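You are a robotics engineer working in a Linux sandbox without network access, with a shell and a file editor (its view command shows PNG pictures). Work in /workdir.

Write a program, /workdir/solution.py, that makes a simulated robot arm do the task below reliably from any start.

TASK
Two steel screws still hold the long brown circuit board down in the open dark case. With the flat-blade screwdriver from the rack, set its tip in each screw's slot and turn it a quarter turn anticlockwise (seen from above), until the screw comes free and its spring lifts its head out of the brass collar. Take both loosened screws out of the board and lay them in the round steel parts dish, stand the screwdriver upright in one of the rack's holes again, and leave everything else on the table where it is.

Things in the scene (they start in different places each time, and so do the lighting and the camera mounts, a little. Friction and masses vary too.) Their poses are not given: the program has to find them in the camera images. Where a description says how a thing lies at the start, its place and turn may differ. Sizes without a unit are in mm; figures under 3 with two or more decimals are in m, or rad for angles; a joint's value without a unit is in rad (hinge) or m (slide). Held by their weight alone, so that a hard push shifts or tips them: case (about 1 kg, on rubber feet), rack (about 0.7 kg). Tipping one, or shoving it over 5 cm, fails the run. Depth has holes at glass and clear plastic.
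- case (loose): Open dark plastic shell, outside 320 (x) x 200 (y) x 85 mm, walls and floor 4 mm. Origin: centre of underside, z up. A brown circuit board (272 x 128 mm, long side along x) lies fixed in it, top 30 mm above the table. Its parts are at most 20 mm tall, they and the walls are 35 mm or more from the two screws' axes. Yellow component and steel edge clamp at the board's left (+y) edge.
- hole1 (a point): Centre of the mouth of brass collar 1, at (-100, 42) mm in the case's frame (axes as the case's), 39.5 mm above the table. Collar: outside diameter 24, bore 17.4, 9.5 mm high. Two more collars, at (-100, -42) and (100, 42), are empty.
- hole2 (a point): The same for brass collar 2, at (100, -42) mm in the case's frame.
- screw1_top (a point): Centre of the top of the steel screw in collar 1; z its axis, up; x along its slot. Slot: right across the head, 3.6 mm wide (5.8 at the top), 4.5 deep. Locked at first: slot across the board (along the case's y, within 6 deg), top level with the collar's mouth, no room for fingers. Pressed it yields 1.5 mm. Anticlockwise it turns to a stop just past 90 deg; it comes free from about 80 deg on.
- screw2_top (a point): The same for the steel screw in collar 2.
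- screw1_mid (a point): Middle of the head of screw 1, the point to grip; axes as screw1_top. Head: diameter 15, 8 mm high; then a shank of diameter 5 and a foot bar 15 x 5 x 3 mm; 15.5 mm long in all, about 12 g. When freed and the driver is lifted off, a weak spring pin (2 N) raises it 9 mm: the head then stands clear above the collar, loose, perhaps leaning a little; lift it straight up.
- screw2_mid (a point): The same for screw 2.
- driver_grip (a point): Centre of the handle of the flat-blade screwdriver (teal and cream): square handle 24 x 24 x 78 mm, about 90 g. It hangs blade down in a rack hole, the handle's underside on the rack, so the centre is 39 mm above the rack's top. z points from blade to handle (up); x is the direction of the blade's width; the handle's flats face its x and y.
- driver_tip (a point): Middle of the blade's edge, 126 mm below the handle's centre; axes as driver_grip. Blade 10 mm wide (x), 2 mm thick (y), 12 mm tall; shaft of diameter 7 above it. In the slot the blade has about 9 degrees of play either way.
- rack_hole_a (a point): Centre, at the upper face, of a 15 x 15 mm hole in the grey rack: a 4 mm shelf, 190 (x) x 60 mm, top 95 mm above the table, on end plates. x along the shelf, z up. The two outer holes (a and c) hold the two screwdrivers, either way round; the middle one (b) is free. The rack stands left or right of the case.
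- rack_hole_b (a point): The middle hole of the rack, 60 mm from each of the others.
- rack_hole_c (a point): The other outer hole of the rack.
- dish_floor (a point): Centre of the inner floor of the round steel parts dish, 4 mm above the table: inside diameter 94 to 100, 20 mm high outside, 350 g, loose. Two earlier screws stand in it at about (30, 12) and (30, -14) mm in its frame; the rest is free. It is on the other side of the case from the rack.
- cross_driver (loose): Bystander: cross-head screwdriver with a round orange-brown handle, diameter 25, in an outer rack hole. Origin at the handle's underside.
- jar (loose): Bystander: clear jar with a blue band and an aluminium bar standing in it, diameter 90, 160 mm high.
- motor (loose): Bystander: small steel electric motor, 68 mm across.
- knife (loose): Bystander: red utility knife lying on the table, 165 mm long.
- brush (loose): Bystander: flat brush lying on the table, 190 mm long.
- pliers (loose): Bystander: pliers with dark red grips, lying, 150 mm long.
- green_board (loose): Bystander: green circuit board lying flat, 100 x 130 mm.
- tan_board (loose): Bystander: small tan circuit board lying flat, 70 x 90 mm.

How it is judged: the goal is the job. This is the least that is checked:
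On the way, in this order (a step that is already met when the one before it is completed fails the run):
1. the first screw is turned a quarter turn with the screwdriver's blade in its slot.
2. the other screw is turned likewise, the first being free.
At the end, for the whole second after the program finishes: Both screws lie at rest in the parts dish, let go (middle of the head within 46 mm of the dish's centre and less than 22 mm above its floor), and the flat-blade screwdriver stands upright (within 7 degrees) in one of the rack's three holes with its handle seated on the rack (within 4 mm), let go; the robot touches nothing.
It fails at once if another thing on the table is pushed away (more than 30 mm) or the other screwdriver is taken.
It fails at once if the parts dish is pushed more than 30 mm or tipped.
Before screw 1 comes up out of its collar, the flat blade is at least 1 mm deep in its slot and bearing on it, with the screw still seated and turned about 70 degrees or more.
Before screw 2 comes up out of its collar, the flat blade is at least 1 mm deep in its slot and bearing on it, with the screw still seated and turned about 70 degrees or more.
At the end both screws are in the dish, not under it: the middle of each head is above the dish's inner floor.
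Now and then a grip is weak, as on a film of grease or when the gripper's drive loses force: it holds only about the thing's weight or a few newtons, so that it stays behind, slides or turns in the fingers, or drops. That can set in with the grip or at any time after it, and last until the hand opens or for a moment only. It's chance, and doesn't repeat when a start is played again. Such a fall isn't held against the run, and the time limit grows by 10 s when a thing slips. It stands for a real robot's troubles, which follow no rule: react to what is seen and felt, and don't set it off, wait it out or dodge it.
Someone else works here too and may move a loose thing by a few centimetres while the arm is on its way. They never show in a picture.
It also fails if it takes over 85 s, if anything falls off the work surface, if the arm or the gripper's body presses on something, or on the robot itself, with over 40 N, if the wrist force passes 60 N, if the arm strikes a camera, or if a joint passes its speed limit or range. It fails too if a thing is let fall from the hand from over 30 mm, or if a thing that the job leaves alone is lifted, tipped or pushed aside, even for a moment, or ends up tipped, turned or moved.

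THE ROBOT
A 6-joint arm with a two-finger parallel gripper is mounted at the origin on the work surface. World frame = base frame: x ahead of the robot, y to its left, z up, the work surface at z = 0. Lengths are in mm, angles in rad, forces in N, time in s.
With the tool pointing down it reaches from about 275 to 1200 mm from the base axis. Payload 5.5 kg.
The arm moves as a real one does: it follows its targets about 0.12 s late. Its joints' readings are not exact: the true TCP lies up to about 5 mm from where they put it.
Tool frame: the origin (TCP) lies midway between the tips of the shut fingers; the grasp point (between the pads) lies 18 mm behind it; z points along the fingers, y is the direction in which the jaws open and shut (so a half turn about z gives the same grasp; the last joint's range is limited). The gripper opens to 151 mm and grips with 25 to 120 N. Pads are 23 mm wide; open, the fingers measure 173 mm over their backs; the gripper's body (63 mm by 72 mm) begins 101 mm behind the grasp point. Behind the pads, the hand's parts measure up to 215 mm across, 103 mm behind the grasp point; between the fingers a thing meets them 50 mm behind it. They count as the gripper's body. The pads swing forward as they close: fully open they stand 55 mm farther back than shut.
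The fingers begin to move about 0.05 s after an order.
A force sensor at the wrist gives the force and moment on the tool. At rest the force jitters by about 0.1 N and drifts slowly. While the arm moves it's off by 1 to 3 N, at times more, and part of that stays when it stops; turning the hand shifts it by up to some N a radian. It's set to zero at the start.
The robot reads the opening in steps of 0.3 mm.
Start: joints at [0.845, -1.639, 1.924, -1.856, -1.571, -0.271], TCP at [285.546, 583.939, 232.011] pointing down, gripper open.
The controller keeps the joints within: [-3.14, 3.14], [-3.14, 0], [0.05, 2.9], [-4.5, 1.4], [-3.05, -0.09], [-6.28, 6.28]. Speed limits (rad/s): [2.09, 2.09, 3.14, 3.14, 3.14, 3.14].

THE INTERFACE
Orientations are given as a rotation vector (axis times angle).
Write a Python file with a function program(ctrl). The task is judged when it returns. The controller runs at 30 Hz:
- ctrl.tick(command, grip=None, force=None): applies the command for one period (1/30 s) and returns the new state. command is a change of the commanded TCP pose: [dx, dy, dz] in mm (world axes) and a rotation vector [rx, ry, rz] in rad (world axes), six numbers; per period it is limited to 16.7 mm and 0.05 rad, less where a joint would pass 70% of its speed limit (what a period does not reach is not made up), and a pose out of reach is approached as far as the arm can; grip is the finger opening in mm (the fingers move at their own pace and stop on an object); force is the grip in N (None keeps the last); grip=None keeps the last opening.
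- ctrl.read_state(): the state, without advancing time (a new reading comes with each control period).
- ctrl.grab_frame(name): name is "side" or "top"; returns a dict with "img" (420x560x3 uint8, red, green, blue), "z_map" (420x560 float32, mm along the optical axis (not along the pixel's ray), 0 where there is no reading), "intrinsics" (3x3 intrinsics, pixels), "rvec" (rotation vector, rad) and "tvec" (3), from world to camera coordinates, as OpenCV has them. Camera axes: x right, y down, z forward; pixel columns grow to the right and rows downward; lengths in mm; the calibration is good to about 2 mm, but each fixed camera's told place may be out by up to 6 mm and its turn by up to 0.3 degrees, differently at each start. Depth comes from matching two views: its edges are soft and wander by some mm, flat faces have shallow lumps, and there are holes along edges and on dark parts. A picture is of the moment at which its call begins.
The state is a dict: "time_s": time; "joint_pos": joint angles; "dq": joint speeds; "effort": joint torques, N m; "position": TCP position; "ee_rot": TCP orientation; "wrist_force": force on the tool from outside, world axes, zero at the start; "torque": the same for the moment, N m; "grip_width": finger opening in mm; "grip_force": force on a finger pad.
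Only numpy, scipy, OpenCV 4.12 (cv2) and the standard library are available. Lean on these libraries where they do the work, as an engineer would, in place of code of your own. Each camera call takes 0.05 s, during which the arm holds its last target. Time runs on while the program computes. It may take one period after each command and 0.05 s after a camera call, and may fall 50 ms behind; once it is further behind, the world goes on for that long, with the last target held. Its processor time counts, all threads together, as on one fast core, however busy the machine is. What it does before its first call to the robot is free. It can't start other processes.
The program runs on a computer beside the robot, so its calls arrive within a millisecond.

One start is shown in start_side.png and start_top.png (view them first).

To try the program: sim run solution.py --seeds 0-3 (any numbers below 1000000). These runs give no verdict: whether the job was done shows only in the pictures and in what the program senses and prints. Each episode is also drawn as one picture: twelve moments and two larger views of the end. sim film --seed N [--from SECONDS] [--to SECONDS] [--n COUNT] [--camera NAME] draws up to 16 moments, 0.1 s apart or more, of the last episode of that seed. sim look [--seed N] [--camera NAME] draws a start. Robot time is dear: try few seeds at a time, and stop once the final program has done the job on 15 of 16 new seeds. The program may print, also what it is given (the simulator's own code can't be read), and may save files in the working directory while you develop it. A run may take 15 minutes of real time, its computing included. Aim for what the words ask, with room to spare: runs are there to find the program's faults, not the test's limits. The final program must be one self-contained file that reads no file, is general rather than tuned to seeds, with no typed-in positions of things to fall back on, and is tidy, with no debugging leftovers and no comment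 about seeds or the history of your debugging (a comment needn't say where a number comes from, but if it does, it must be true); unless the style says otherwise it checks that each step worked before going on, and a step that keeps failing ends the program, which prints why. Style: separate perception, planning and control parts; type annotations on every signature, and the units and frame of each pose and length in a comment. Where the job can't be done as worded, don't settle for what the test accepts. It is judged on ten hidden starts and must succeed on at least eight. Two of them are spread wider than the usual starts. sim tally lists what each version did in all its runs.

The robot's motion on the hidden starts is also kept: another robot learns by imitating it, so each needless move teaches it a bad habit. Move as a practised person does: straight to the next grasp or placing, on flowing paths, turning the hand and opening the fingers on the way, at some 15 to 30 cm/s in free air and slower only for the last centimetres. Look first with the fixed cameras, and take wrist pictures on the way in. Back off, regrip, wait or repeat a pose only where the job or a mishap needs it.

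View /workdir/start_side.png

View /workdir/start_top.png

```bash
cd /workdir; ls -la; sim --help; sim run --help; sim look --help; sim film --help; nproc; python3 -V
```

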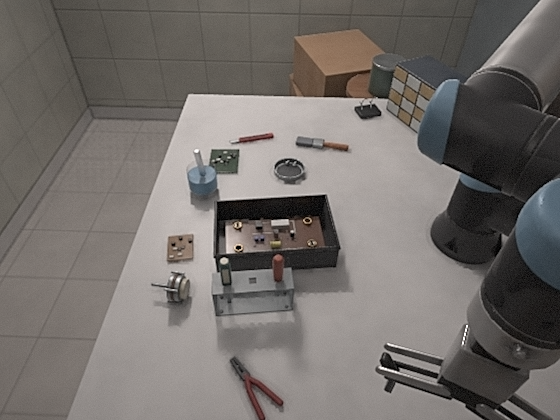

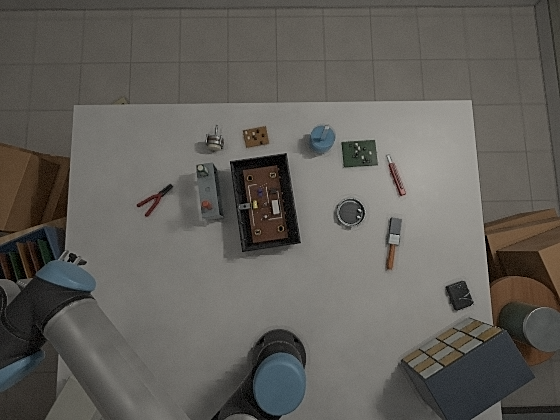

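```text
total 668
drwxr-xr-x  3 agent agent   4096 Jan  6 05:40 .
drwxr-xr-x 23 root  root    4096 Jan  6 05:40 ..
drwxr-xr-x  2 agent agent   4096 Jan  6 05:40 pics
-rw-r--r--  1 agent agent 335631 Jan  1  1970 start_side.png
-rw-r--r--  1 agent agent 333416 Jan  1  1970 start_top.png
usage: sim [-h] {run,look,film,tally} ...

positional arguments:
  {run,look,film,tally}

options:
  -h, --help            show this help message and exit
usage: sim run [-h] [--seeds SEEDS] [--film] program

positional arguments:
  program

options:
  -h, --help     show this help message and exit
  --seeds SEEDS
  --film
usage: sim look [-h] [--seed SEED] [--camera CAMERA]

options:
  -h, --help       show this help message and exit
  --seed SEED
  --camera CAMERA
usage: sim film [-h] [--seed SEED] [--from START] [--to STOP] [--n N]
                [--camera CAMERA]

options:
  -h, --help       show this help message and exit
  --seed SEED
  --from START
  --to STOP
  --n N
  --camera CAMERA
4
Python 3.13.15
```

```bash
cd /workdir; mkdir -p data; cat > grab.py <<'E'
import numpy as np, pickle, time, os
def program(ctrl):
    fr=[ctrl.grab_frame(n) for n in ("top","side","top","side","top","side")]
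    s=ctrl.read_state()
    n=len(os.listdir('data'))
    pickle.dump((fr,s),open(f'data/f{n}.pkl','wb'))
    print(n,s)
    for f in fr[:2]: print(f['intrinsics'],f['rvec'],f['tvec'])
E
sim run grab.py --seeds 0-7; ls data pics; python3 -c "import matplotlib; print(1)"; pip list 2>/dev/null
```

```text
seed 0: ran (1.6 s)
  peaks (forces smoothed over 0.04 s; joint_speed as a share of its limit): {'wrist_N': 0.03, 'joint_speed': 0.0}
  printed:
    2 {'time_s': 0.3, 'joint_pos': array([ 0.84500214, -1.63869987,  1.92419449, -1.85628293, -1.57081599,
           -0.27100813]), 'dq': array([-0.00069039,  0.00183825,  0.0007983 , -0.0029078 , -0.0012025 ,
            0.00182488]), 'effort': array([ 5.17429223e-03, -4.07375049e+01, -4.71373341e+01, -4.56686407e+00,
            5.45759893e-03,  6.07829245e-03]), 'position': array([285.54674673, 583.93238877, 232.01242628]), 'ee_rot': array([ 2.66503618e+00,  1.66344636e+00, -3.31850551e-06]), 'wrist_force': array([-0.09157194,  0.00777169, -0.08818125]), 'torque': array([ 0.00666536, -0.00157661, -0.00020277]), 'grip_force': 0.0, 'grip_width': 150.728}
    [[338.4388952    0.         279.43521707]
     [  0.         338.4388952  205.63846858]
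     [  0.           0.           1.        ]] [ 2.15832645 -2.13470673  0.15380031] [ -10.22849945  548.35117041 1180.12374948]
    [[413.55057505   0.         274.94915183]
     [  0.         413.55057505 206.92677094]
     [  0.           0.           1.        ]] [ 0.07645745 -2.88236943  1.18846707] [ 540.96919042   95.03030568 1205.74291103]
seed 1: ran (1.6 s)
  peaks (forces smoothed over 0.04 s; joint_speed as a share of its limit): {'wrist_N': 0.03, 'joint_speed': 0.0}
  printed:
    3 {'time_s': 0.3, 'joint_pos': array([ 0.84498767, -1.6387535 ,  1.92420135, -1.85630759, -1.57082918,
           -0.27100254]), 'dq': array([ 0.00180943, -0.0005611 , -0.00142223,  0.00082405, -0.00026926,
            0.0002883 ]), 'effort': array([ 1.49084472e-02, -4.06971597e+01, -4.71921222e+01, -4.52555514e+00,
           -2.13420068e-02,  3.57961617e-02]), 'position': array([285.56130702, 583.92720827, 232.04438859]), 'ee_rot': array([2.66505929e+00, 1.66342364e+00, 1.10144890e-04]), 'wrist_force': array([-0.11853988, -0.11787259, -0.01678764]), 'torque': array([ 0.00222852, -0.00154311,  0.00060552]), 'grip_force': 0.0, 'grip_width': 150.728}
    [[338.4388952    0.         279.43521707]
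     [  0.         338.4388952  205.63846858]
     [  0.           0.           1.        ]] [ 2.17328593 -2.13846166  0.18713589] [ -22.81682364  550.28187508 1159.75563159]
    [[413.55057505   0.         274.94915183]
     [  0.         413.55057505 206.92677094]
     [  0.           0.           1.        ]] [ 0.02042924 -2.89417759  1.20375757] [ 525.27992742   87.28505142 1215.20040047]
seed 2: ran (1.6 s)
  peaks (forces smoothed over 0.04 s; joint_speed as a share of its limit): {'wrist_N': 0.03, 'joint_speed': 0.0}
  printed:
    1 {'time_s': 0.3, 'joint_pos': array([ 0.84497681, -1.63871562,  1.92420952, -1.85628912, -1.57080684,
           -0.27103425]), 'dq': array([ 1.64750946e-04, -5.00859688e-04, -1.27392836e-05,  7.20788614e-04,
            1.06038028e-03,  4.30687892e-04]), 'effort': array([ 3.24008177e-03, -4.07161476e+01, -4.71819183e+01, -4.52697535e+00,
           -1.42563307e-03, -7.69076619e-03]), 'position': array([285.55431275, 583.92252959, 232.01299197]), 'ee_rot': array([2.66504463e+00, 1.66345310e+00, 3.01405471e-06]), 'wrist_force': array([ 0.10774755, -0.14735677, -0.01004669]), 'torque': array([-0.00021155,  0.00701348,  0.00046998]), 'grip_force': 0.0, 'grip_width': 150.728}
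    [[338.4388952    0.         279.43521707]
     [  0.         338.4388952  205.63846858]
     [  0.           0.           1.        ]] [ 2.13349155 -2.13316065  0.11888691] [  23.00696715  541.38809914 1164.53852999]
    [[413.55057505   0.         274.94915183]
     [  0.         413.55057505 206.92677094]
     [  0.           0.           1.        ]] [ 0.09957356 -2.88682168  1.19911538] [ 537.96708223  107.00741119 1215.31892479]
seed 3: ran (1.6 s)
  peaks (forces smoothed over 0.04 s; joint_speed as a share of its limit): {'wrist_N': 0.03, 'joint_speed': 0.0}
  printed:
    0 {'time_s': 0.3, 'joint_pos': array([ 0.84499112, -1.6386823 ,  1.9241736 , -1.85629986, -1.57079586,
           -0.27101006]), 'dq': array([ 0.00213281,  0.00411387,  0.00044797,  0.00166846, -0.0024567 ,
           -0.00150139]), 'effort': array([-4.76213392e-02, -4.07676703e+01, -4.71828099e+01, -4.53817613e+00,
           -8.74878537e-03, -8.43432844e-02]), 'position': array([285.56001522, 583.94907074, 232.01740099]), 'ee_rot': array([-2.66505835e+00, -1.66344336e+00, -1.82130651e-05]), 'wrist_force': array([-0.02688505,  0.03677853, -0.07183029]), 'torque': array([0.00280405, 0.00421257, 0.00519948]), 'grip_force': 0.0, 'grip_width': 150.728}
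    [[338.4388952    0.         279.43521707]
     [  0.         338.4388952  205.63846858]
     [  0.           0.           1.        ]] [ 2.18181014 -2.15010684  0.10567446] [ -17.52075394  527.18568358 1214.88961975]
    [[413.55057505   0.         274.94915183]
     [  0.         413.55057505 206.92677094]
     [  0.           0.           1.        ]] [ 0.05042861 -2.90571154  1.18177538] [ 531.16172895   66.39487101 1220.82287171]
seed 4: ran (1.6 s)
  peaks (forces smoothed over 0.04 s; joint_speed as a share of its limit): {'wrist_N': 0.03, 'joint_speed': 0.0}
  printed:
    4 {'time_s': 0.3, 'joint_pos': array([ 0.84496555, -1.63870215,  1.9241942 , -1.85630154, -1.57080942,
           -0.27101013]), 'dq': array([ 0.00220333, -0.00177099,  0.00043881,  0.00337597, -0.00037655,
            0.00029003]), 'effort': array([ 1.85660663e-02, -4.07471366e+01, -4.71545569e+01, -4.51813758e+00,
           -9.16663284e-03, -2.38552059e-02]), 'position': array([285.57111015, 583.92928101, 232.01628013]), 'ee_rot': array([2.66507538e+00, 1.66340678e+00, 2.56611282e-05]), 'wrist_force': array([ 0.1246949 , -0.19216114, -0.01636513]), 'torque': array([ 0.00241028, -0.00460566,  0.00422786]), 'grip_force': 0.0, 'grip_width': 150.728}
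    [[338.4388952    0.         279.43521707]
     [  0.         338.4388952  205.63846858]
     [  0.           0.           1.        ]] [ 2.11654151 -2.17537822  0.15163974] [   1.20864361  564.70525278 1183.72104163]
    [[413.55057505   0.         274.94915183]
     [  0.         413.55057505 206.92677094]
     [  0.           0.           1.        ]] [ 0.09629387 -2.86937084  1.18396375] [ 554.4621215    88.80763651 1198.60624994]
seed 5: ran (1.6 s)
  peaks (forces smoothed over 0.04 s; joint_speed as a share of its limit): {'wrist_N': 0.03, 'joint_speed': 0.0}
  printed:
    5 {'time_s': 0.3, 'joint_pos': array([ 0.84499309, -1.63873612,  1.92420686, -1.85633438, -1.57081187,
           -0.2709716 ]), 'dq': array([-5.87632806e-04,  5.17874120e-04, -1.56536812e-04,  6.74095594e-04,
           -6.11124057e-05,  1.17166471e-03]), 'effort': array([ 5.68431181e-04, -4.07092706e+01, -4.71330036e+01, -4.46603042e+00,
            5.01444055e-03, -2.03956194e-02]), 'position': array([285.55861499, 583.939711  , 232.03303987]), 'ee_rot': array([-2.66508849e+00, -1.66339461e+00, -1.08329498e-04]), 'wrist_force': array([ 0.09428348, -0.02965199, -0.04434228]), 'torque': array([ 0.00035121, -0.00263531, -0.0023633 ]), 'grip_force': 0.0, 'grip_width': 150.728}
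    [[338.4388952    0.         279.43521707]
     [  0.         338.4388952  205.63846858]
     [  0.           0.           1.        ]] [ 2.14779958 -2.16181548  0.15148618] [ -10.8587866   542.19559597 1198.02953102]
    [[413.55057505   0.         274.94915183]
     [  0.         413.55057505 206.92677094]
     [  0.           0.           1.        ]] [ 0.01336111 -2.89435375  1.17475613] [ 526.31586916   75.11491615 1225.00812573]
seed 6: ran (1.6 s)
  peaks (forces smoothed over 0.04 s; joint_speed as a share of its limit): {'wrist_N': 0.03, 'joint_speed': 0.0}
  printed:
    7 {'time_s': 0.3, 'joint_pos': array([ 0.8450141 , -1.6387063 ,  1.92420577, -1.85632047, -1.57080822,
           -0.27101455]), 'dq': array([-0.00316202,  0.00307766,  0.00062463, -0.0003573 , -0.00184173,
            0.00025235]), 'effort': array([ 2.34259781e-02, -4.07670261e+01, -4.71515544e+01, -4.54037254e+00,
           -8.04188464e-03,  2.33716701e-02]), 'position': array([285.54297757, 583.94411391, 232.01341773]), 'ee_rot': array([2.66503507e+00, 1.66347969e+00, 4.24534670e-05]), 'wrist_force': array([-0.25801684, -0.3765686 , -0.04927393]), 'torque': array([ 0.00098276, -0.00299198, -0.00180834]), 'grip_force': 0.0, 'grip_width': 150.728}
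    [[338.4388952    0.         279.43521707]
     [  0.         338.4388952  205.63846858]
     [  0.           0.           1.        ]] [ 2.16294546 -2.12126684  0.18778122] [ -25.01019529  562.27817594 1150.51751164]
    [[413.55057505   0.         274.94915183]
     [  0.         413.55057505 206.92677094]
     [  0.           0.           1.        ]] [ 0.06970019 -2.88142343  1.19029666] [ 542.3686774    68.24087958 1213.4854521 ]
seed 7: ran (1.6 s)
  peaks (forces smoothed over 0.04 s; joint_speed as a share of its limit): {'wrist_N': 0.03, 'joint_speed': 0.0}
  printed:
    6 {'time_s': 0.3, 'joint_pos': array([ 0.84501998, -1.63870897,  1.92417995, -1.85628955, -1.57079094,
           -0.27101114]), 'dq': array([ 1.69546920e-03,  1.69179710e-04, -7.91954176e-05, -1.21014730e-03,
           -1.16981774e-03,  1.81221420e-03]), 'effort': array([-4.57267653e-02, -4.08161382e+01, -4.71782318e+01, -4.53916985e+00,
            8.49752563e-03,  1.78072735e-03]), 'position': array([285.53568913, 583.95185929, 232.02862547]), 'ee_rot': array([-2.66502703e+00, -1.66347927e+00, -3.11138383e-05]), 'wrist_force': array([-0.06026228, -0.14184076,  0.03298637]), 'torque': array([-0.00390384,  0.00595561, -0.0028271 ]), 'grip_force': 0.0, 'grip_width': 150.728}
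    [[338.4388952    0.         279.43521707]
     [  0.         338.4388952  205.63846858]
     [  0.           0.           1.        ]] [ 2.16097905 -2.10003235  0.15636923] [  -1.43138916  551.71210665 1163.45096895]
    [[413.55057505   0.         274.94915183]
     [  0.         413.55057505 206.92677094]
     [  0.           0.           1.        ]] [ 0.03721295 -2.88300924  1.1656088 ] [ 533.95371439   64.44219185 1199.20064704]
8 run
data:
f0.pkl
f1.pkl
f2.pkl
f3.pkl
f4.pkl
f5.pkl
f6.pkl
f7.pkl

pics:
Traceback (most recent call last):
  File "<string>", line 1, in <module>
    import matplotlib; print(1)
    ^^^^^^^^^^^^^^^^^
ModuleNotFoundError: No module named 'matplotlib'
```

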